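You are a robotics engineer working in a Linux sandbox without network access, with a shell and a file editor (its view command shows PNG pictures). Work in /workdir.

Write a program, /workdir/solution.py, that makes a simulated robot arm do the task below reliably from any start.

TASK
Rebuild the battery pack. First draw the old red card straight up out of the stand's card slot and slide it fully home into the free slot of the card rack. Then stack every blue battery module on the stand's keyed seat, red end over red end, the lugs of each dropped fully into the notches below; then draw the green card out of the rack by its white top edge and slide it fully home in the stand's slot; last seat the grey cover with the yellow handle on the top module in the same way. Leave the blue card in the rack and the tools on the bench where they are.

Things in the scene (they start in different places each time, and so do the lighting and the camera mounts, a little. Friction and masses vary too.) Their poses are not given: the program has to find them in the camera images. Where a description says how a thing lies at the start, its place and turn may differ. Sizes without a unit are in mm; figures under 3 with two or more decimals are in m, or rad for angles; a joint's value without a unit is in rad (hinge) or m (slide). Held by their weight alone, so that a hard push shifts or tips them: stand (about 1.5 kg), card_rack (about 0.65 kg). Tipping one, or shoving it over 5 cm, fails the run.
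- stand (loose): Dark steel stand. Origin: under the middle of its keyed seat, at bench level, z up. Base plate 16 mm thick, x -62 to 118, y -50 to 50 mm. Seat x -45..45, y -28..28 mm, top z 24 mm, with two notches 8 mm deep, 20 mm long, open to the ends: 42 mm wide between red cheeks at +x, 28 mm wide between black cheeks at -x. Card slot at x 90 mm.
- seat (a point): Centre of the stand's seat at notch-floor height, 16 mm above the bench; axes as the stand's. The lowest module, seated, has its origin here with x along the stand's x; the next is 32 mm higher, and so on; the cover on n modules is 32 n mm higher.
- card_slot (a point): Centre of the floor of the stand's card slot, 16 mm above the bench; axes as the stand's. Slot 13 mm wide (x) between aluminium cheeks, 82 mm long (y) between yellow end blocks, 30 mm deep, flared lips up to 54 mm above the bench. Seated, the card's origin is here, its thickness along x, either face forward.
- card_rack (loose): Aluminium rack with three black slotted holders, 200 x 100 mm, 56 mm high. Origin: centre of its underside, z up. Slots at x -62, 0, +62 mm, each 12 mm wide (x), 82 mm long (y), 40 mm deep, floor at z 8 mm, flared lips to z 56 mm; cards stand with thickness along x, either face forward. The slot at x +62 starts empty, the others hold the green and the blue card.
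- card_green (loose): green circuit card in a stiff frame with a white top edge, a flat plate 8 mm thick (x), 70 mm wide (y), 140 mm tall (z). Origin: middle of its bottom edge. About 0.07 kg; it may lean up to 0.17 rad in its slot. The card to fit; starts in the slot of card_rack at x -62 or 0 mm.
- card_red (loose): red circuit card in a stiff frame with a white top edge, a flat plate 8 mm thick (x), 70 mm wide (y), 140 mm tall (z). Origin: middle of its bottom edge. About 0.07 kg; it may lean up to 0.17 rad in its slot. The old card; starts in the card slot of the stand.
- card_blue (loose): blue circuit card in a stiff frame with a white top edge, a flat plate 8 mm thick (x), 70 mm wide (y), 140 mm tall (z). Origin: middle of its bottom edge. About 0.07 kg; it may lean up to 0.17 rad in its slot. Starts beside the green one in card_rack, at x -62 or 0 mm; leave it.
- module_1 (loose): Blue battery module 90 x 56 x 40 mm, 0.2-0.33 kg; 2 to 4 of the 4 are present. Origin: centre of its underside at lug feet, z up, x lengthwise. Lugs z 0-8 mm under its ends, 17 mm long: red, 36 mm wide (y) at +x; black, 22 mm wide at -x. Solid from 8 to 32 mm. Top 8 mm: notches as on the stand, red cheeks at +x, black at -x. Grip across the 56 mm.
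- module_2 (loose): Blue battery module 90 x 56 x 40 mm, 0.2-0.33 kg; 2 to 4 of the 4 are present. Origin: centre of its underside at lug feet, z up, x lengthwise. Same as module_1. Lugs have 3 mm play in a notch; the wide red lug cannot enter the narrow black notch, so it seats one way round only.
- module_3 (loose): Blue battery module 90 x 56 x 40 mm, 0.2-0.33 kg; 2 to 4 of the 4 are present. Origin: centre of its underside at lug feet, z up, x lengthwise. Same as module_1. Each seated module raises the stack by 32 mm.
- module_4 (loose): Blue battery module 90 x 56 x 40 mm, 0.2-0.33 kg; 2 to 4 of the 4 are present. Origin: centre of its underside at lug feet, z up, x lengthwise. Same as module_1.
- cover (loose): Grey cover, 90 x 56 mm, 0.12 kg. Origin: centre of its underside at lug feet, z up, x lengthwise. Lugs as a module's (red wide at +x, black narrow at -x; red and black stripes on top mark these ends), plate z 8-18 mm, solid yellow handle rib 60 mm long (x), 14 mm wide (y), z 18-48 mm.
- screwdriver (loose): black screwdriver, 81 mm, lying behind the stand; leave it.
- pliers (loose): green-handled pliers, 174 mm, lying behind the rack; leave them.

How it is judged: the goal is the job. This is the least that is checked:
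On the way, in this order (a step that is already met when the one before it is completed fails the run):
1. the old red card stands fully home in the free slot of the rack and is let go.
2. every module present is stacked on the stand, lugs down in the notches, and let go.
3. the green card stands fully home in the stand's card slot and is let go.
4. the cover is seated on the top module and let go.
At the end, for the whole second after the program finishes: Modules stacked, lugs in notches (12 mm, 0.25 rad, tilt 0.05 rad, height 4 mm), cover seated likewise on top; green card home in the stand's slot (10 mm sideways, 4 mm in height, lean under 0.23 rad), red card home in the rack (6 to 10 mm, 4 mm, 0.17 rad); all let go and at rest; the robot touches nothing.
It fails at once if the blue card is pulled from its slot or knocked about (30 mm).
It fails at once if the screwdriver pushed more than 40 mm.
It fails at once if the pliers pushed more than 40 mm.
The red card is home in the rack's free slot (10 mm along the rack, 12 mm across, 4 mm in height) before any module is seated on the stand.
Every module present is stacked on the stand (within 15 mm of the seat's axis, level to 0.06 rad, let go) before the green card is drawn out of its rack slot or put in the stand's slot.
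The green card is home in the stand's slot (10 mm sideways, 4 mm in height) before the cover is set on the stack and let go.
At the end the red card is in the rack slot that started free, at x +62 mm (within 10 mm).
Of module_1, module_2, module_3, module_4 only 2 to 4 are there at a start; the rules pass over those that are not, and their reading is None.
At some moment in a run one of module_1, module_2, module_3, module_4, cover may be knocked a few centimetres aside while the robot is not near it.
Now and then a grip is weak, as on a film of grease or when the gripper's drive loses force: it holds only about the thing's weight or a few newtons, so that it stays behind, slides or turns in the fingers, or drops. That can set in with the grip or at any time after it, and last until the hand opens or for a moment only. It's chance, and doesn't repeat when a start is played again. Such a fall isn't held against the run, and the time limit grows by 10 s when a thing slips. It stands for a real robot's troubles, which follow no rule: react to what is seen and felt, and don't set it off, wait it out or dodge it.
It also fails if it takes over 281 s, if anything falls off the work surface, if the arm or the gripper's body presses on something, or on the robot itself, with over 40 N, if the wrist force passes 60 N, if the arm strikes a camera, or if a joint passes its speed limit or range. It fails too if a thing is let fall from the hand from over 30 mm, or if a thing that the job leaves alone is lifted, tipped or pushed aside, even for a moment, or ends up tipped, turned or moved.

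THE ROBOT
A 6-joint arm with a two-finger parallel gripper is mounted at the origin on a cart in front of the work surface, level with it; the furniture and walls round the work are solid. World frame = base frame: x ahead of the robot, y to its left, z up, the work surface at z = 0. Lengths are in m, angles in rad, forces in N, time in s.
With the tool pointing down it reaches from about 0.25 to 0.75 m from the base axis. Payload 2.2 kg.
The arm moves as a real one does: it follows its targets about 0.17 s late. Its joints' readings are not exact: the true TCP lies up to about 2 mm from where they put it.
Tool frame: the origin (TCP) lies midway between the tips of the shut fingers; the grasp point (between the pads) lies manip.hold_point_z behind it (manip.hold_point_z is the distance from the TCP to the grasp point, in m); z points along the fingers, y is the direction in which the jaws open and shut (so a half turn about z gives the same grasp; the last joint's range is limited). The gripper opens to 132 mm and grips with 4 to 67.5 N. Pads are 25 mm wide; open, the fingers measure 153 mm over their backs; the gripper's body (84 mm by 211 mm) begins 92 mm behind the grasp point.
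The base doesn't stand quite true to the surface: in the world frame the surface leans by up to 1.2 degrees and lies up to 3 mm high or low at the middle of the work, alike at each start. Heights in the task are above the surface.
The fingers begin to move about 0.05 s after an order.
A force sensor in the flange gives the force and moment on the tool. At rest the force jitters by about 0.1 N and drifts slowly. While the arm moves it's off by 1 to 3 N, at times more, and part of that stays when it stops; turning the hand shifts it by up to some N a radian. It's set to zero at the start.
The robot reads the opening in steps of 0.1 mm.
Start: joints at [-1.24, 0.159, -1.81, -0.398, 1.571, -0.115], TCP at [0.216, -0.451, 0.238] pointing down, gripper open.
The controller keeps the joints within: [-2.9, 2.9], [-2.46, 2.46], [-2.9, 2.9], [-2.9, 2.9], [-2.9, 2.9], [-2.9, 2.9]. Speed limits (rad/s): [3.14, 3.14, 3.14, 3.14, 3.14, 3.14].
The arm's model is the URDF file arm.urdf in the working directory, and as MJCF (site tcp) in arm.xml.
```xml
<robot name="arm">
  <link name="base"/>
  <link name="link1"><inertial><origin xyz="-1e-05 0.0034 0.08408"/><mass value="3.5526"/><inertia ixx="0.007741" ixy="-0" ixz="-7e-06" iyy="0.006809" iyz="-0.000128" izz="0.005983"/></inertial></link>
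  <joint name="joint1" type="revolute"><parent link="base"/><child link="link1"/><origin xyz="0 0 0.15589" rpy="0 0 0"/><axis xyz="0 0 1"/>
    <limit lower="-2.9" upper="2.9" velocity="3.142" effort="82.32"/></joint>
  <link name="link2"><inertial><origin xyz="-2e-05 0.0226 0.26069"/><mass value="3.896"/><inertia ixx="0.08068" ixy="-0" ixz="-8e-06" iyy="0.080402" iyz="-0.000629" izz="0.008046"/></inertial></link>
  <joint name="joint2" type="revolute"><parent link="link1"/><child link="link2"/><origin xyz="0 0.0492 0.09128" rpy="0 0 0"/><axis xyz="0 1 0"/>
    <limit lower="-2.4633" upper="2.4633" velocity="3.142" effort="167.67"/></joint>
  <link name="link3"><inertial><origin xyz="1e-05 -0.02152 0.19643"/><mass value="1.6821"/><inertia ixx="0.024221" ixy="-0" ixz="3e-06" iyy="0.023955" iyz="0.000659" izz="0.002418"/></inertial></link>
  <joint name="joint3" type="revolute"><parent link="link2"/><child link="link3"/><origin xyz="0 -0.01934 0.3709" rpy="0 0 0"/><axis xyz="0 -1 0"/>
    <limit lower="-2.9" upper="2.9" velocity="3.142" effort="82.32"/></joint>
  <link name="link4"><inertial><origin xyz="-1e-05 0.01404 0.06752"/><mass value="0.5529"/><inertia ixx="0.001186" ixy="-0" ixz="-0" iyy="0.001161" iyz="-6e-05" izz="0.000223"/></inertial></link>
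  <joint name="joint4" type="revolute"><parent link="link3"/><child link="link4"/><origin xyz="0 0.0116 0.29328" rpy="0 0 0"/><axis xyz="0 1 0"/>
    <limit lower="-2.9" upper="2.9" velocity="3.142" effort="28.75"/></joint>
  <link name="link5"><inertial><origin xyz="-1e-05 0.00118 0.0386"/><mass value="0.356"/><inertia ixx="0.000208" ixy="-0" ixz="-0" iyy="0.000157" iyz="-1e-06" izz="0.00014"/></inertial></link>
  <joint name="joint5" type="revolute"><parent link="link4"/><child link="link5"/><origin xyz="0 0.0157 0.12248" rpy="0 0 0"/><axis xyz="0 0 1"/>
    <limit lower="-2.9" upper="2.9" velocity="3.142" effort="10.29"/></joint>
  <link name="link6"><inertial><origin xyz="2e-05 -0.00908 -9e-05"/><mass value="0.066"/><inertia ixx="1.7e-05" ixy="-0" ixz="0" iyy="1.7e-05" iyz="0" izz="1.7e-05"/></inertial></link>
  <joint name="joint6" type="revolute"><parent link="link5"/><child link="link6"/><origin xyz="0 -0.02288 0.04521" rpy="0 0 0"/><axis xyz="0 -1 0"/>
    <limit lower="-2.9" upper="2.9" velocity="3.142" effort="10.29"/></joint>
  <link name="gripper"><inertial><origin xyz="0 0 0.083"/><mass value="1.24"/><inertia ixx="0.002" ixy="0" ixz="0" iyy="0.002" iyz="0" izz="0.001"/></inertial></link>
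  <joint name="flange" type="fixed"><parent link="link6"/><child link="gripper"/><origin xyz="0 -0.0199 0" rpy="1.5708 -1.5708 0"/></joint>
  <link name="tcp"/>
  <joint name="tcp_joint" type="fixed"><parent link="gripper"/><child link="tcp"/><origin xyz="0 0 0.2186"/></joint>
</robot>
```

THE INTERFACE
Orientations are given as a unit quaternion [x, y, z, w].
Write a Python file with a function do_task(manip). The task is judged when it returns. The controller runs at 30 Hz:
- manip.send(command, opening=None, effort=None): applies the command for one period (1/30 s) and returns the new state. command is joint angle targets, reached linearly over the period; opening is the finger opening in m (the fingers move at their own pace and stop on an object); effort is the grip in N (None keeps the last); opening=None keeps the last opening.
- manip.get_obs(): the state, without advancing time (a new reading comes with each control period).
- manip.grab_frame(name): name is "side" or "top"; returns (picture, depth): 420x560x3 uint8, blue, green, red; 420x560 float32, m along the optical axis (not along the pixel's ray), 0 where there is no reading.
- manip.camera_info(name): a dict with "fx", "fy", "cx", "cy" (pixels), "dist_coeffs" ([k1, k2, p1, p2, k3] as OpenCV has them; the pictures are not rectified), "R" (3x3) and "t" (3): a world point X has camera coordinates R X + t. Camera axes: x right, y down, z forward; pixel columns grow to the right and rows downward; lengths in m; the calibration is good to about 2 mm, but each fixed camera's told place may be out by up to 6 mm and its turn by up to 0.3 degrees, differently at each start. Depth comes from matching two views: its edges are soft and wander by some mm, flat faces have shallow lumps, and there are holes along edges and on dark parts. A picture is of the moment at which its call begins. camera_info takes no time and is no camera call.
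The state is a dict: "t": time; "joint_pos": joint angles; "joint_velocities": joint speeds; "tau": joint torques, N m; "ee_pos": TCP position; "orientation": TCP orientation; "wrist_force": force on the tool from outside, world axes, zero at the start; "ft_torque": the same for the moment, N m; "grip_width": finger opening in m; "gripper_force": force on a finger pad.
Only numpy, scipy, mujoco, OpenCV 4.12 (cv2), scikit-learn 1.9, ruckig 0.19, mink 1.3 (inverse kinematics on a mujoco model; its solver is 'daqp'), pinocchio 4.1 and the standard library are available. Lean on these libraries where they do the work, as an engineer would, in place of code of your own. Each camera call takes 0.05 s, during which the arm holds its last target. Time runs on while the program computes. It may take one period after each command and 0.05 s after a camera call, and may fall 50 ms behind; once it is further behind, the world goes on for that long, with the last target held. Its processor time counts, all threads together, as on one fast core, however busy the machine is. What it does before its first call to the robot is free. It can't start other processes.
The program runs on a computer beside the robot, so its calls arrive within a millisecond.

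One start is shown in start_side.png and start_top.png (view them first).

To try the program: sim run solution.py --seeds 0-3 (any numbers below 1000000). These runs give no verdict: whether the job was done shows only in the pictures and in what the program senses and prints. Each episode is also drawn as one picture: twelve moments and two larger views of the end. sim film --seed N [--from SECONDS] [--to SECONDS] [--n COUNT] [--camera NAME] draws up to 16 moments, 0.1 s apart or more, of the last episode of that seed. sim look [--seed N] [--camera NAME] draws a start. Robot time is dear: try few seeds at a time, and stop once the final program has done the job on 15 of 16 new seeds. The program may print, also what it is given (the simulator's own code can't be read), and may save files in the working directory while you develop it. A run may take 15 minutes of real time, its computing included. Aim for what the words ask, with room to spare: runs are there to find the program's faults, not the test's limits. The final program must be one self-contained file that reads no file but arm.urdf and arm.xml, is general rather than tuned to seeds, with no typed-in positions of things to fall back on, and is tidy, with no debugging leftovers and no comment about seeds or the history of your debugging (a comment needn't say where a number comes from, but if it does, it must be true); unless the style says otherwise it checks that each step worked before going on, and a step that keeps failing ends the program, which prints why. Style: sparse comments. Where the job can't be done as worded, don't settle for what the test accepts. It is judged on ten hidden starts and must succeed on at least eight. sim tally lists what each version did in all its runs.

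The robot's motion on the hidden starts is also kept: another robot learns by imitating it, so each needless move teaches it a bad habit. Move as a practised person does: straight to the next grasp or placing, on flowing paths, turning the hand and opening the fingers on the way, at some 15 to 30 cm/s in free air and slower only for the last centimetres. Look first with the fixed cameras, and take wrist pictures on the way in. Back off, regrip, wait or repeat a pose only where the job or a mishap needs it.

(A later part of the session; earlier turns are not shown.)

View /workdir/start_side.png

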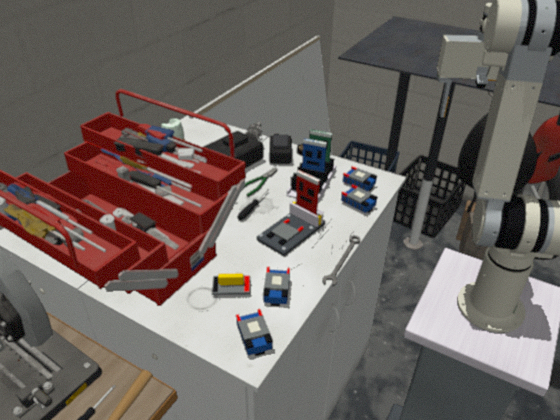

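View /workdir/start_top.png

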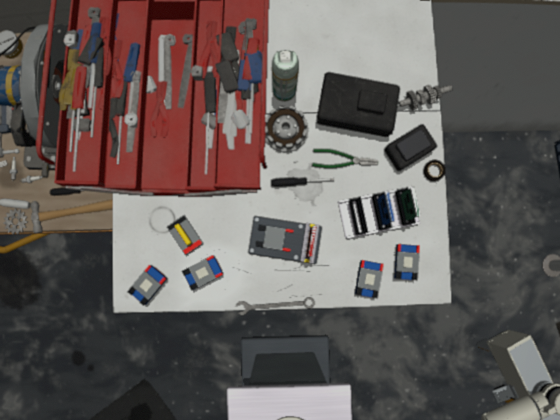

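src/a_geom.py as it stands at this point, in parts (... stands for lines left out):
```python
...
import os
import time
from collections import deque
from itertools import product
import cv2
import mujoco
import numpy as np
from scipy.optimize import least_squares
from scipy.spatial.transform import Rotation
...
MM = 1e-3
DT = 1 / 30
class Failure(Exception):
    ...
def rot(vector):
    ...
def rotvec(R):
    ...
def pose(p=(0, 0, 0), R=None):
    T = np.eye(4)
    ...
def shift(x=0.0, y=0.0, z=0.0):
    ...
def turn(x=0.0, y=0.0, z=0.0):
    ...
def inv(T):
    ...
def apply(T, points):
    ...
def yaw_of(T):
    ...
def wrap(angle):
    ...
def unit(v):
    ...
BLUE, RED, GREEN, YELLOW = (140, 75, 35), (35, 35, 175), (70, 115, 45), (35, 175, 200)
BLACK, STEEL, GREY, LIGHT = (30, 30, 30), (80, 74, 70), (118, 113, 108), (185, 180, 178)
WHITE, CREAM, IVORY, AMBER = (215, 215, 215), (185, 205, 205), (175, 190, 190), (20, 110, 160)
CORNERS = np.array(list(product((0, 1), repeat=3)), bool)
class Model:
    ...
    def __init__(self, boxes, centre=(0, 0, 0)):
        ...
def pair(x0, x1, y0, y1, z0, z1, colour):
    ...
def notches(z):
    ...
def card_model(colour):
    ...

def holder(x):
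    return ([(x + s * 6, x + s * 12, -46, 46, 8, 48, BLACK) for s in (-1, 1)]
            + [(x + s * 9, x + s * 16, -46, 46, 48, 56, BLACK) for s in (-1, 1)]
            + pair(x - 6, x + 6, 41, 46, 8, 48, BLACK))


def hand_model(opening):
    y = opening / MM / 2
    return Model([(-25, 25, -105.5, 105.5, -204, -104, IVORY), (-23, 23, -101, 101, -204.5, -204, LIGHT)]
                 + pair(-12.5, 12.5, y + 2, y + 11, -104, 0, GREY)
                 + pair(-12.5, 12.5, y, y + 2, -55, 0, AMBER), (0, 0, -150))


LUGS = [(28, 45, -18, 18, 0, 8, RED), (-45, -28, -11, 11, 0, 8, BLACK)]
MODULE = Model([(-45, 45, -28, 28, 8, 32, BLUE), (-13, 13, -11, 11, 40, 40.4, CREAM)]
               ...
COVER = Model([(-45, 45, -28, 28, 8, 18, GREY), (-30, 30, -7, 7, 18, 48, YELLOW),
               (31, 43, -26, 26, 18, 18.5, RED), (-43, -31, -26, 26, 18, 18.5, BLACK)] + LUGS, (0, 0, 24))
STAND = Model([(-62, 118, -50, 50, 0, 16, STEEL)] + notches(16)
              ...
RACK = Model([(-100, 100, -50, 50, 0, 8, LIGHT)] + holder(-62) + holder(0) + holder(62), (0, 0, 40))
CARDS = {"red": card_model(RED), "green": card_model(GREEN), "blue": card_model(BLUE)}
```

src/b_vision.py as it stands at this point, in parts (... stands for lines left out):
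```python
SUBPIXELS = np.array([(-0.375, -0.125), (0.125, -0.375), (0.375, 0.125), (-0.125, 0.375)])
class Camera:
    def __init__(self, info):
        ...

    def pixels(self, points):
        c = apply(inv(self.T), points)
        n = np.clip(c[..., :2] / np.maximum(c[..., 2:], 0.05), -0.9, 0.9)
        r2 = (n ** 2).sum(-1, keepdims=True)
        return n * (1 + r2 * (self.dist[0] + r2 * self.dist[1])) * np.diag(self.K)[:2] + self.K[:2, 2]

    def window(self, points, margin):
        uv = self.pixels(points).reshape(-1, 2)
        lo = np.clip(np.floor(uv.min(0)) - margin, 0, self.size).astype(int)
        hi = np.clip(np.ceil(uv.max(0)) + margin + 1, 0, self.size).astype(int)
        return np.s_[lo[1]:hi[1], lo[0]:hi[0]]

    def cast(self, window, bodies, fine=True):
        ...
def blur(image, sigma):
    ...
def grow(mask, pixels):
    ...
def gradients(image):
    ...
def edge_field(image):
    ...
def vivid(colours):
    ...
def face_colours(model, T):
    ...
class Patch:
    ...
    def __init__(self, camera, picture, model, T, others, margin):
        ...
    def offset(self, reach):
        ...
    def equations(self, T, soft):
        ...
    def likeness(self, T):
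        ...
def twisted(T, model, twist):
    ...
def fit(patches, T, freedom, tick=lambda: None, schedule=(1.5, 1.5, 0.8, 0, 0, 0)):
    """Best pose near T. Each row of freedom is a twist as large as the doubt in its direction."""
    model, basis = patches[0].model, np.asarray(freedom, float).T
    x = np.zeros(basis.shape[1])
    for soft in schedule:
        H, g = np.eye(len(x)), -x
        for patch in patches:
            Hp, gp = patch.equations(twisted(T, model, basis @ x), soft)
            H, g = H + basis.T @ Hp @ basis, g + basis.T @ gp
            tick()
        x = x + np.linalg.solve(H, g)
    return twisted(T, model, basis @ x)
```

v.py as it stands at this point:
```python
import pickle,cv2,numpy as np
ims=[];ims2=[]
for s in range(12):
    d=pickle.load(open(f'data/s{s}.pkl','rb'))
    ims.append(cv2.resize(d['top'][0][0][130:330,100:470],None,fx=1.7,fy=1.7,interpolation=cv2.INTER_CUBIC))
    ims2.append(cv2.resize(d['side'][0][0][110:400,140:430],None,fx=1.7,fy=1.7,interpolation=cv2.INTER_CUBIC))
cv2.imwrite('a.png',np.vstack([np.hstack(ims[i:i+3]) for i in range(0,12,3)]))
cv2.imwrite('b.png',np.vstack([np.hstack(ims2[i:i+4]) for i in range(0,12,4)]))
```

```bash
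cd /workdir; python - <<'E'
s=open('src/a_geom.py').read()
a=s.index("def hand_model");b=s.index("LUGS =")
s=s[:a]+'''def fingers(opening):
    y = opening / MM / 2
    return pair(-12.5, 12.5, y + 2.5, y + 11, -104, 0, GREY) + pair(-12.5, 12.5, y, y + 2.5, -53, 0, AMBER)


def hand_model(opening):
    y = opening / MM / 2
    return Model([(-25.5, 25.5, -106, 106, -210.5, -113, IVORY), (-24, 24, -101, 101, -210.7, -210.5, LIGHT)]
                 + pair(-15, 15, y, y + 30, -113, -104, STEEL) + fingers(opening), (0, 0, -170))


'''+s[b:]
s+='''WRIST = Model([(-30, 30, -30, 30, -295, -205, IVORY), (-62, -25, -20, 20, -135, -85, BLACK)])
LINKS = {"link1": Model([(-65, 65, -65, 120, -156, 160, IVORY)]),
         "link2": Model([(-55, 55, -25, 75, -60, 420, IVORY)]),
         "link3": Model([(-45, 45, -65, 25, -60, 320, IVORY)]),
         "link4": Model([(-32, 32, -20, 50, -35, 150, IVORY)])}

SEAT, PITCH = 16 * MM, 32 * MM
STAND_SLOT = shift(90 * MM, 0, 16 * MM)
RACK_SLOTS = [shift(x * MM, 0, 8 * MM) for x in (-62, 0, 62)]
'''
open('src/a_geom.py','w').write(s)
s=open('src/b_vision.py').read()
s=s.replace('''    """Best pose near T. Each row of freedom is a twist as large as the doubt in its direction."""''','''    """Best pose near T and the covariance of the rows of freedom, each a twist as large as its doubt."""''')
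s=s.replace("    return twisted(T, model, basis @ x)\n","    return twisted(T, model, basis @ x), np.linalg.inv(H)\n")
s=s.replace('''    def window(self''','''    def ray(self, point):
        c = apply(inv(self.T), point)
        return c / c[2]

    def cloud(self, depth):
        return apply(self.T, np.dstack([self.rays * depth[..., None], depth]))

    def silhouette(self, bodies):
        return self.cast(np.s_[0:self.size[1], 0:self.size[0]], bodies, fine=False)[0][0] > 0

    def window(self''')
open('src/b_vision.py','w').write(s)
E
cat > src/c_scene.py <<'E'


def freedom(x=0.0, y=0.0, z=0.0, roll=0.0, pitch=0.0, yaw=0.0):
    rows = np.diag([x, y, z, roll, pitch, yaw])
    return rows[rows.any(1)]


def swing(model, pivot, axis):
    """The twist that turns a model about an axis through pivot."""
    return np.r_[np.cross(axis, model.centre - pivot), axis]


ON_BENCH = freedom(x=5 * MM, y=5 * MM, yaw=0.1)
LOOSE = freedom(5 * MM, 5 * MM, 5 * MM, 0.1, 0.1, 0.1)
IN_SLOT = np.vstack([freedom(x=1.5 * MM, y=5 * MM, yaw=0.02), swing(CARDS["red"], (0, 0, 0.015), (0, 0.1, 0))])


# ---------------------------------------------------------------- searching the bench

AREA_LO, AREA_HI = np.array([0.15, -0.65]), np.array([0.85, 0.65])
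CELL = 5 * MM


def top_view(model, R, points):
    """Height and colour, seen from above, of the model turned by R; height is -1 beside it."""
    corners = model.corners @ R.T
    lo, hi = corners.min(1), corners.max(1)
    x, y = points[..., :1], points[..., 1:]
    tops = np.where((x >= lo[:, 0]) & (x <= hi[:, 0]) & (y >= lo[:, 1]) & (y <= hi[:, 1]), hi[:, 2], -1)
    return tops.max(-1), model.palette[model.paint][tops.argmax(-1)]


def search(view, bench, model, R, allowed, count):
    """Likely poses, best first, of a model resting on the bench as R turns it, from the top view."""
    corners = model.corners.reshape(-1, 3) @ R.T
    middle, floor = (corners.min(0) + corners.max(0)) / 2, corners[:, 2].min()
    half = int(np.linalg.norm((corners - middle)[:, :2], axis=1).max() / CELL) + 2
    fine = np.stack(np.indices((4 * half + 1,) * 2), -1) * CELL / 2 - half * CELL + middle[:2]
    height, colour = top_view(model, R, fine)
    body = height > -1
    level = np.median(height[body]) - floor
    colour = blur(vivid(np.where(body[..., None], colour, np.float32(LIGHT))), 1)
    layers = np.dstack([colour, grow(body, 2).astype(np.float32)])
    angles = np.arange(0, 360, 7.5)
    turned = np.array([cv2.warpAffine(layers, cv2.getRotationMatrix2D((2.0 * half,) * 2, a, 1), layers.shape[:2])
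                       [::2, ::2] for a in angles]).reshape(len(angles), -1, 4)
    mask = (turned[..., 3] > 0.5).astype(np.float32)
    size = 3 * mask.sum(1)
    template = turned[..., :3] * mask[..., None]
    template -= (template.sum((1, 2)) / size)[:, None, None] * mask[..., None]
    template = template.reshape(len(angles), -1)
    template /= np.linalg.norm(template, axis=1, keepdims=True)

    cells = np.stack(np.indices(((AREA_HI - AREA_LO) / CELL).astype(int)), -1) * CELL + AREA_LO
    uv = view.camera.pixels(apply(bench, np.dstack([cells, np.full(cells.shape[:2], level)]))).astype(np.float32)
    colours = vivid(cv2.remap(blur(view.picture.astype(np.float32), 0.8), uv, None, cv2.INTER_LINEAR))
    spots = np.argwhere(allowed(cells, cv2.remap(view.heights(bench), uv, None, cv2.INTER_LINEAR)))
    if not len(spots):
        return []

    def around(layer):
        padded = cv2.copyMakeBorder(layer, *[half] * 4, cv2.BORDER_REPLICATE)
        return np.array([padded[i:i + 2 * half + 1, j:j + 2 * half + 1].ravel() for i, j in spots])

    spread = around((colours ** 2).sum(2)) @ mask.T - (around(colours.sum(2)) @ mask.T) ** 2 / size
    score = around(colours) @ template.T / np.sqrt(np.maximum(spread, 0) + 10 * size)
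    best, found = score.max(1), []
    while len(found) < count and best.max() > 0.4:
        i = best.argmax()
        found.append(bench @ shift(*cells[tuple(spots[i])]) @ turn(z=np.radians(angles[score[i].argmax()]))
                     @ pose((-middle[0], -middle[1], -floor), R))
        best[np.linalg.norm(spots - spots[i], axis=1) * CELL < 0.04] = 0
    return found


def bench_pose(plane):
    """The bench's frame from its slopes along x and y and its height at the base."""
    return pose((0, 0, plane[2]), rot((plane[1], -plane[0], 0)))


class View:
    """One picture, with the robot as it stood at that moment."""

    def __init__(self, camera, picture, depth, hand, opening, links):
        self.camera, self.picture, self.depth = camera, picture, depth
        self.hand, self.hand_model, self.links = hand, hand_model(opening), links + [(WRIST, hand)]
        self.robot = self.links + [(self.hand_model, hand)]
        self._heights = None

    def heights(self, bench):
        if self._heights is None:
            valid = (self.depth > 0).astype(np.float32)
            z = apply(inv(bench), self.camera.cloud(self.depth))[..., 2].astype(np.float32)
            self._heights = blur(z * valid, 1.2) / (blur(valid, 1.2) + 1e-6)
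        return self._heights

    def plane(self):
        """The bench's plane as the depth picture gives it."""
        points = self.camera.cloud(self.depth)[::3, ::3][self.depth[::3, ::3] > 0]
        reach = np.linalg.norm(points[:, :2], axis=1)
        points = points[(points[:, 0] > 0.25) & (reach < 0.8) & (np.abs(points[:, 2]) < 0.03)]
        A, z = np.c_[points[:, :2], np.ones(len(points))], points[:, 2]
        plane = np.array([0, 0, np.median(z)])
        for limit in (12, 8, 6, 5, 5):
            near = np.abs(A @ plane - z) < limit * MM
            plane = np.linalg.lstsq(A[near], z[near], rcond=None)[0]
        return plane, points[near].mean(0)


class Calibration:
    """Both cameras and the bench's plane, adjusted to sightings of the hand and of things on the bench."""

    def __init__(self, views):
        self.cameras = [v.camera for v in views]
        self.planes = []
        for view in views:
            plane, middle = view.plane()
            back = inv(view.camera.T)
            self.planes.append((back[:3, :3] @ bench_pose(plane)[:3, 2], apply(back, middle)))
        self.x = np.r_[np.zeros(12), views[0].plane()[0]]
        self.bench = bench_pose(self.x[12:])
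        self.hand_sightings = [[], []]
        self.pairs = []

    def add_hand(self, camera, point, seen_at, covariance):
        weight = np.linalg.cholesky(np.linalg.inv(covariance + (0.6 * MM) ** 2 * np.eye(2))).T
        self.hand_sightings[self.cameras.index(camera)].append((point, camera.ray(seen_at)[:2], weight))

    def add_pair(self, seen_at, height):
        self.pairs.append(np.r_[self.cameras[0].ray(seen_at[0]), self.cameras[1].ray(seen_at[1]), height])

    def unpack(self, x):
        return [c.told @ pose(x[6 * i:6 * i + 3], rot(x[6 * i + 3:6 * i + 6])) for i, c in enumerate(self.cameras)]

    def solve(self, tick):
        doubt = np.tile([4 * MM] * 3 + [0.003] * 3, 2)
        hands = [[np.array(column) for column in zip(*rows)] for rows in self.hand_sightings]
        pairs = np.array(self.pairs).reshape(-1, 7)

        def residuals(x):
            tick()
            to_bench = inv(bench_pose(x[12:]))
            out, landed = [x[:12] / doubt], []
            for i, T in enumerate(self.unpack(x)):
                if hands[i]:
                    points, rays, weights = hands[i]
                    c = apply(inv(T), points)
                    out.append(np.einsum("nij,nj->ni", weights, c[:, :2] - rays * c[:, 2:]).ravel())
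                eye = to_bench @ T
                normal, middle = self.planes[i]
                out += [(eye[:2, :3] @ normal) / 0.0025, apply(eye, middle)[2:] / (5 * MM)]
                rays = pairs[:, 3 * i:3 * i + 3] @ eye[:3, :3].T
                landed.append(eye[:2, 3] + rays[:, :2] * (pairs[:, 6:] - eye[2, 3]) / rays[:, 2:])
            return np.concatenate(out + [(landed[0] - landed[1]).ravel() / MM])

        self.x = least_squares(residuals, self.x, loss="soft_l1", f_scale=1.5, x_scale=0.003, max_nfev=8,
                               ftol=1e-3).x
        for camera, T in zip(self.cameras, self.unpack(self.x)):
            camera.T = T
        self.bench = bench_pose(self.x[12:])


# ---------------------------------------------------------------- the scene

class Thing:
    def __init__(self, name, model, T):
        self.name, self.model, self.T = name, model, T
        self.tries = 0

    @property
    def is_card(self):
        return self.model in CARDS.values()

    @property
    def middle(self):
        corners = self.model.corners.reshape(-1, 3)
        return apply(self.T, (corners.min(0) + corners.max(0)) / 2)


class Scene:
    """What stands where, in the robot's frame."""

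    GRID = 2.5 * MM

    def __init__(self, views, tick):
        self.tick = tick
        self.things = []
        self.calibration = Calibration(views)
        self.calibrate(views)
        top, side = views
        self.stand = self.find("stand", STAND, top, 0.014, 0.034)[0]
        self.rack = self.find("rack", RACK, top, 0.035, 0.16)[0]
        self.cover = self.find("cover", COVER, top, 0.02, 0.055)[0]
        self.modules = self.find("module", MODULE, top, 0.028, 0.052, count=4)
        if len(self.modules) < 2:
            raise Failure("fewer than two modules are to be seen")
        self.find_cards(top)
        for thing in [self.stand, self.cover] + self.modules:
            self.pair_up(thing, views)
        self.adjust()
        self.name_cards(views)
        for thing in (self.stand, self.rack):
            self.refit(thing, [top], ON_BENCH)
        for card in (self.red, self.green, self.blue):
            self.refit(card, views, IN_SLOT)
        self.clutter = self.map_clutter(top)

    @property
    def bench(self):
        return self.calibration.bench

    def bodies(self, *without):
        return [(t.model, t.T) for t in self.things if t not in without]

    def patch(self, thing, view, T=None, margin=3):
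        self.tick()
        return Patch(view.camera, view.picture, thing.model, thing.T if T is None else T,
                     view.robot + self.bodies(thing), margin)

    def measure(self, thing, views, free, T=None):
        """Fitted pose and likeness of a thing; None if too little of it is in sight."""
        T = thing.T if T is None else T
        patches = [p for p in (self.patch(thing, view, T) for view in views) if p.seen > 0.25]
        if not patches:
            return None
        T = fit(patches, T, free, self.tick)[0]
        return T, np.average([p.likeness(T) for p in patches], weights=[p.seen for p in patches])

    def refit(self, thing, views, free):
        found = self.measure(thing, views, free)
        if found and found[1] > 0.6:
            thing.T = found[0]

    def find(self, name, model, top, low, high, count=1):
        def allowed(cells, heights):
            heights = cv2.medianBlur(heights, 3)
            return (heights > low) & (heights < high) & (np.linalg.norm(cells, axis=2) < 0.78)

        found = []
        for T in search(top, self.bench, model, np.eye(3), allowed, count + 1):
            thing = Thing(name if count == 1 else f"{name} {len(found) + 1}", model, T)
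            result = self.measure(thing, [top], ON_BENCH)
            if result and result[1] > (0.8 if count > 1 else 0.55):
                thing.T = result[0]
                found.append((result[1], thing))
            if len(found) == count:
                break
        if not found:
            raise Failure(f"no {name} is to be seen")
        self.things += [thing for _, thing in found]
        return [thing for _, thing in found]

    def find_cards(self, top):
        """Put cards in the slots, turning the rack so that its empty slot is the last."""
        def height_over(slot):
            points = apply(self.rack.T @ slot, [(0, y * MM, z * MM) for y in (-20, 0, 20) for z in (90, 110, 130)])
            u, v = np.rint(top.camera.pixels(points)).astype(int).T
            return np.median(top.heights(self.bench)[v, u])

        if height_over(RACK_SLOTS[0]) < height_over(RACK_SLOTS[2]):
            self.rack.T = self.rack.T @ turn(z=np.pi)
        self.red = Thing("red card", CARDS["red"], self.stand.T @ STAND_SLOT)
        self.green = Thing("green card", CARDS["green"], self.rack.T @ RACK_SLOTS[0])
        self.blue = Thing("blue card", CARDS["blue"], self.rack.T @ RACK_SLOTS[1])
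        self.things += [self.red, self.green, self.blue]

    def name_cards(self, views):
        def greenness(card):
            patches = [self.patch(card, view) for view in views]
            b, g, r = np.vstack([p.image[p.body & p.clear] for p in patches if p.seen > 0]).T
            coloured = np.maximum(b, g) - r > 12
            return np.sign(g - b)[coloured].sum() / (coloured.sum() + 20)

        lead = greenness(self.green) - greenness(self.blue)
        if abs(lead) < 0.4:
            raise Failure("cannot tell the green card from the blue one")
        if lead < 0:
            self.green.T, self.blue.T = self.blue.T, self.green.T

    def sight(self, view, model, T, others, reach):
        """Where across the line of sight a model at about T is seen, with the covariance."""
        camera = view.camera
        patch = Patch(camera, view.picture, model, T, others, reach)
        if patch.seen < 0.3:
            return None
        if reach > 3:
            distance = apply(inv(camera.T) @ T, model.centre)[2]
            T = pose(camera.T[:3, :2] @ patch.offset(reach) * distance / camera.K[0, 0]) @ T
            patch = Patch(camera, view.picture, model, T, others, 3)
        doubt = 4 * MM
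        across = np.c_[camera.T[:3, :2].T @ T[:3, :3] * doubt, np.zeros((2, 3))]
        T, covariance = fit([patch], T, across, self.tick, (1.2, 0.8, 0, 0, 0))
        return apply(T, model.centre), covariance * doubt ** 2

    def pair_up(self, thing, views):
        side = views[1]
        seen = self.sight(side, thing.model, thing.T, side.robot + self.bodies(thing), 6)
        if seen:
            self.calibration.add_pair([apply(thing.T, thing.model.centre), seen[0]], thing.model.centre[2])

    def calibrate(self, views):
        """Adjust the cameras to pictures of the hand at rest."""
        for view in views:
            first = not self.things
            seen = self.sight(view, view.hand_model, view.hand, view.links + self.bodies(), 8 if first else 3)
            if seen:
                self.calibration.add_hand(view.camera, apply(view.hand, view.hand_model.centre), *seen)
        self.adjust()

    def adjust(self):
        """Solve the calibration anew; each thing keeps its place in the top picture and its height."""
        top = self.calibration.cameras[0]
        was_eye = inv(self.bench) @ top.T
        poses = [inv(self.bench) @ thing.T for thing in self.things]
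        self.calibration.solve(self.tick)
        eye = inv(self.bench) @ top.T
        change = eye @ inv(was_eye)
        for thing, T in zip(self.things, poses):
            centre = apply(T, thing.model.centre)
            ray = change[:3, :3] @ (centre - was_eye[:3, 3])
            moved = eye[:3, 3] + ray * (centre[2] - eye[2, 3]) / ray[2]
            thing.T = self.bench @ pose(moved, rot((0, 0, yaw_of(change)))) @ pose(-centre) @ T

    def cells(self, points):
        shape = ((AREA_HI - AREA_LO) / self.GRID).astype(int)
        index = np.clip(((points[..., :2] - AREA_LO) / self.GRID).astype(int), 0, shape - 1)
        return index[..., 0], index[..., 1]

    def map_clutter(self, top):
        """Height map of the bench and of all on it that has no model."""
        known = grow(top.camera.silhouette(self.bodies()), 5) | grow(top.camera.silhouette(top.robot), 12)
        depth = cv2.medianBlur(top.depth, 3)
        points = top.camera.cloud(depth)[(depth > 0) & ~known]
        above = apply(inv(self.bench), points)[:, 2]
        points = points[(above > 0.011) & (points[:, :2] > AREA_LO).all(1) & (points[:, :2] < AREA_HI).all(1)]
        clutter = np.full(((AREA_HI - AREA_LO) / self.GRID).astype(int), -1, np.float32)
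        np.maximum.at(clutter, self.cells(points), points[:, 2])
        return cv2.dilate(clutter, np.ones((3, 3), np.uint8))

    def height_map(self, margin, *without):
        """Heights of everything but the given things, widened by margin."""
        x, y = (AREA_LO[k] + self.GRID * np.arange(self.clutter.shape[k], dtype=np.float32) for k in (0, 1))
        plane = self.calibration.x[12:]
        heights = np.maximum(self.clutter, plane[0] * x[:, None] + plane[1] * y + plane[2]).astype(np.float32)
        boxes = np.vstack([apply(T, model.corners) for model, T in self.bodies(*without)])
        drawn = np.full_like(heights, -1)
        for corners in sorted(boxes, key=lambda c: c[:, 2].max()):
            hull = cv2.convexHull(np.stack(self.cells(corners)[::-1], -1).astype(np.int32))
            cv2.fillConvexPoly(drawn, hull, float(corners[:, 2].max()))
        size = 2 * round(margin / self.GRID) + 1
        return cv2.dilate(np.maximum(heights, drawn), cv2.getStructuringElement(cv2.MORPH_ELLIPSE, (size, size)))

    def headroom(self, heights, points):
        """How far the points could sink before the first of them meets the height map."""
        return (points[..., 2] - heights[self.cells(points)]).min(-1)
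E
cat > src/d_arm.py <<'E'


# ---------------------------------------------------------------- the arm

FLIP = turn(x=np.pi)
TRAVEL, TURNING = 0.28, 1.7
SMOOTHING = np.hanning(14)[1:-1] / np.hanning(14).sum()


class Mishap(Exception):
    """Something unforeseen, after which the step is taken up afresh."""


def hand_pose(place):
    """A place is the TCP's x, y, z and the yaw, pitch and roll of the hand from pointing down."""
    return pose(place[:3], rot((0, 0, place[3])) @ rot((0, place[4], 0)) @ rot((place[5], 0, 0))) @ FLIP


def place_of(T):
    yaw, pitch, roll = Rotation.from_matrix((T @ FLIP)[:3, :3]).as_euler("ZYX")
    bearing = np.arctan2(T[1, 3], T[0, 3])
    return np.r_[T[:3, 3], bearing + wrap(yaw - bearing), pitch, roll]


def trajectory(start, legs):
    """Places, one per period, along legs of (place, speed), with corners and speed changes rounded."""
    knots, times = [start], [0.0]
    for place, speed in legs:
        step = place - knots[-1]
        times.append(times[-1] + max(np.linalg.norm(step[:3]) / speed, np.linalg.norm(step[3:]) / TURNING, 1e-6))
        knots.append(place)
    pad = len(SMOOTHING) - 1
    t = np.arange(1 - pad, np.ceil(times[-1] / DT) + pad + 1) * DT
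    return np.stack([np.convolve(np.interp(t, times, k), SMOOTHING, "valid") for k in np.transpose(knots)], 1)


class Arm:
    """Streams a queue of places to the robot; tick() keeps it flowing during long computations."""

    def __init__(self, manip):
        self.manip = manip
        self.model = mujoco.MjModel.from_xml_path("arm.xml")
        self.data = mujoco.MjData(self.model)
        self.cameras = {name: Camera(manip.camera_info(name)) for name in ("top", "side")}
        self.obs = manip.get_obs()
        self.q = np.array(self.obs["joint_pos"])
        self.place = place_of(self.forward(self.q))
        self.queue = deque()
        self.opening, self.effort = None, None
        self.held_width = None
        self.forces = deque([np.zeros(6)], maxlen=10)
        self.clock = time.process_time()

    def forward(self, q):
        self.data.qpos[:] = q
        mujoco.mj_kinematics(self.model, self.data)
        return pose(self.data.site("tcp").xpos, self.data.site("tcp").xmat.reshape(3, 3))

    def inverse(self, T, q):
        """Joint angles for T on the branch of q; None if there are none within the limits."""
        J = np.zeros((6, 6))
        for _ in range(30):
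            now = self.forward(q)
            error = np.r_[T[:3, 3] - now[:3, 3], rotvec(T[:3, :3] @ now[:3, :3].T)]
            if np.abs(error).max() < 1e-5:
                return q if (np.abs(q) < self.model.jnt_range[:, 1] - 0.03).all() else None
            mujoco.mj_comPos(self.model, self.data)
            mujoco.mj_jacSite(self.model, self.data, J[:3], J[3:], 0)
            step = np.linalg.solve(J.T @ J + 1e-6 * np.eye(6), J.T @ error)
            q = q + step / max(1, np.abs(step).max() / 0.4)
        return None

    def reaches(self, place):
        bearing = np.arctan2(place[1], place[0])
        q = self.inverse(hand_pose(place), np.array([bearing, 0.3, -1.9, -0.6, np.pi / 2, bearing - place[3]]))
        return q is not None and abs(q[5]) < 2.75 and q[2] < -0.4 and -1.9 < q[3] < 1.0 and 0.4 < q[4] < 2.75

    @property
    def hand(self):
        return pose(self.obs["ee_pos"], Rotation.from_quat(self.obs["orientation"]).as_matrix())

    @property
    def width(self):
        return self.obs["grip_width"]

    def wrench(self, periods=1):
        return np.mean(list(self.forces)[-periods:], 0)

    def step(self):
        if self.queue:
            q = self.inverse(hand_pose(self.queue[0]), self.q)
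            if q is None:
                self.halt()
                raise Mishap("the path leaves the arm's reach")
            excess = np.abs(q - self.q).max() / (2.6 * DT)
            if excess > 1:
                self.q = self.q + (q - self.q) / excess
            else:
                self.q, self.place = q, self.queue.popleft()
        self.obs = self.manip.send(self.q, self.opening, self.effort)
        self.clock = time.process_time()
        self.forces.append(np.r_[self.obs["wrist_force"], self.obs["ft_torque"]])
        if self.queue and np.linalg.norm((self.forces[-1] - self.forces[0])[:3]) > 22:
            self.halt()
            raise Mishap("the hand ran into something")
        if self.held_width and self.width < self.held_width - 4 * MM:
            self.held_width = None
            self.brake()
            raise Mishap("the grip is lost")

    def tick(self):
        if self.queue and time.process_time() - self.clock > 0.02:
            self.step()

    def start(self, legs):
        self.queue = deque(trajectory(self.place, legs))

    def run(self, leave=0):
        while len(self.queue) > leave:
            self.step()

    def wait(self, seconds):
        for _ in range(round(seconds / DT)):
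            self.step()

    def bend(self, change, leave):
        """Blend a change of goal into the queue, complete when leave periods remain."""
        s = np.clip(np.arange(1, len(self.queue) + 1) / max(len(self.queue) - leave, 5), 0, 1)
        self.queue = deque(place + change * w for place, w in zip(self.queue, s * s * (3 - 2 * s)))

    def halt(self):
        """Stop where the arm is, rather than where its targets have got to."""
        self.queue.clear()
        self.q = np.array(self.obs["joint_pos"])
        self.place = place_of(self.forward(self.q))
        self.forces = deque([self.forces[-1]], maxlen=self.forces.maxlen)

    def brake(self):
        """Cut the queue short, slowing down along it."""
        path = np.array([self.place, *self.queue])
        along = np.cumsum(np.linspace(1, 0, 7)[1:])
        self.queue = deque(np.stack([np.interp(along, np.arange(len(path)), k) for k in path.T], 1))

    def look(self, *names):
        views = []
        for name in names:
            self.step()
            self.forward(self.obs["joint_pos"])
            links = [(model, pose(self.data.body(link).xpos, self.data.body(link).xmat.reshape(3, 3)))
                     for link, model in LINKS.items()]
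            views.append(View(self.cameras[name], *self.manip.grab_frame(name), self.hand, self.width, links))
            self.clock = time.process_time()
        return views
E
cat > build.sh <<'E'
cat src/a_geom.py src/b_vision.py src/c_scene.py src/d_arm.py src/e_job.py > solution.py
cat solution.py src/z_dev.py > dev.py
E
touch src/e_job.py src/z_dev.py; sh build.sh
cat > t4.py <<'E'
from solution import *
import pickle,sys
class Fake:
    def __init__(s,d): s.d=d
    def camera_info(s,n): return s.d[n+'_info']
    def get_obs(s): return s.d['obs']
    def send(s,*a): return s.d['obs']
    def grab_frame(s,n): return s.d[n][0]
def overlay(v,bodies,sl,f=4):
    lab=v.camera.cast(sl,bodies)[0]
    im=cv2.resize(v.picture[sl],None,fx=f,fy=f,interpolation=cv2.INTER_CUBIC)
    for m,T in bodies:
        for c in m.corners:
            for u in v.camera.pixels(apply(T,c[1::2])):
                cv2.circle(im,tuple(np.rint((u-(sl[1].start,sl[0].start)+.5)*f-.5).astype(int)),1,(0,255,0),-1)
    return im
if __name__=='__main__':
  np.set_printoptions(precision=1,suppress=True,linewidth=170);ims=[]
  for s in range(12):
    d=pickle.load(open(f'data/s{s}.pkl','rb'));arm=Arm(Fake(d));t=time.process_time()
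    views=arm.look('top','side');sc=Scene(views,arm.tick);t=time.process_time()-t
    x=sc.calibration.x
    print(s,round(t,2),len(sc.modules),x[:12]*1e3,'plane %.2f %.2f %.1f'%(*np.degrees(x[12:14]),x[12:]@(.45,0,1)*1e3))
    for c,S in((sc.red,sc.stand.T@STAND_SLOT),(sc.green,sc.rack.T),(sc.blue,sc.rack.T)):
        r=inv(S)@c.T;print('   ',c.name,r[:3,3]*1e3,rotvec(r[:3,:3])*100,round(sc.measure(c,views,IN_SLOT)[1],2),end='')
    print('\n   ',[round(float(sc.measure(t,views[:1],ON_BENCH)[1]),2) for t in sc.things[:-3]],[np.round((sc.measure(t,views[1:],ON_BENCH) or [t.T])[0][:2,3]*1e3-t.T[:2,3]*1e3,1) for t in sc.things[:-3]])
    if s<2: ims+=[overlay(views[1],sc.bodies(),np.s_[110:360,190:410])]
    if s==1: H=sc.height_map(.003);cv2.imwrite('b.png',cv2.resize(cv2.applyColorMap((H[::-1,::-1]/.3*255).clip(0,255).astype(np.uint8),cv2.COLORMAP_TURBO),None,fx=3,fy=3,interpolation=0))
  cv2.imwrite('a.png',np.hstack(ims))
E
OMP_NUM_THREADS=1 python t4.py
```

View /workdir/a.png

View /workdir/b.png

```text
0 0.7 4 [ 0.   1.4  6.9 -2.  -0.8 -1.8 -0.7 -1.2 -0.2  1.5 -0.1  2.7] plane 0.71 -0.13 -9.2
    red card [0.4 0.5 0. ] [-0.  -0.4  0.5] 0.86    green card [-0.3  1.2  8. ] [-0.  -0.9  0.3] 0.81    blue card [-61.4   0.2   8. ] [-0.  -0.7  0.4] 0.89
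    [0.96, 0.94, 0.98, 0.97, 0.96, 0.97, 0.97] [array([ 0.7, -0.9]), array([ 0.6, -0.9]), array([-0.4,  0.2]), array([-0.2,  1.1]), array([-0.2,  0.3]), array([-0.4, -0.1]), array([-0. , -0.5])]
Traceback (most recent call last):
  File "/workdir/t4.py", line 21, in <module>
    views=arm.look('top','side');sc=Scene(views,arm.tick);t=time.process_time()-t
                                    ~~~~~^^^^^^^^^^^^^^^^
  File "/workdir/solution.py", line 538, in __init__
    self.rack = self.find("rack", RACK, top, 0.035, 0.16)[0]
                ~~~~~~~~~^^^^^^^^^^^^^^^^^^^^^^^^^^^^^^^^
  File "/workdir/solution.py", line 595, in find
    raise Failure(f"no {name} is to be seen")
solution.Failure: no rack is to be seen
```

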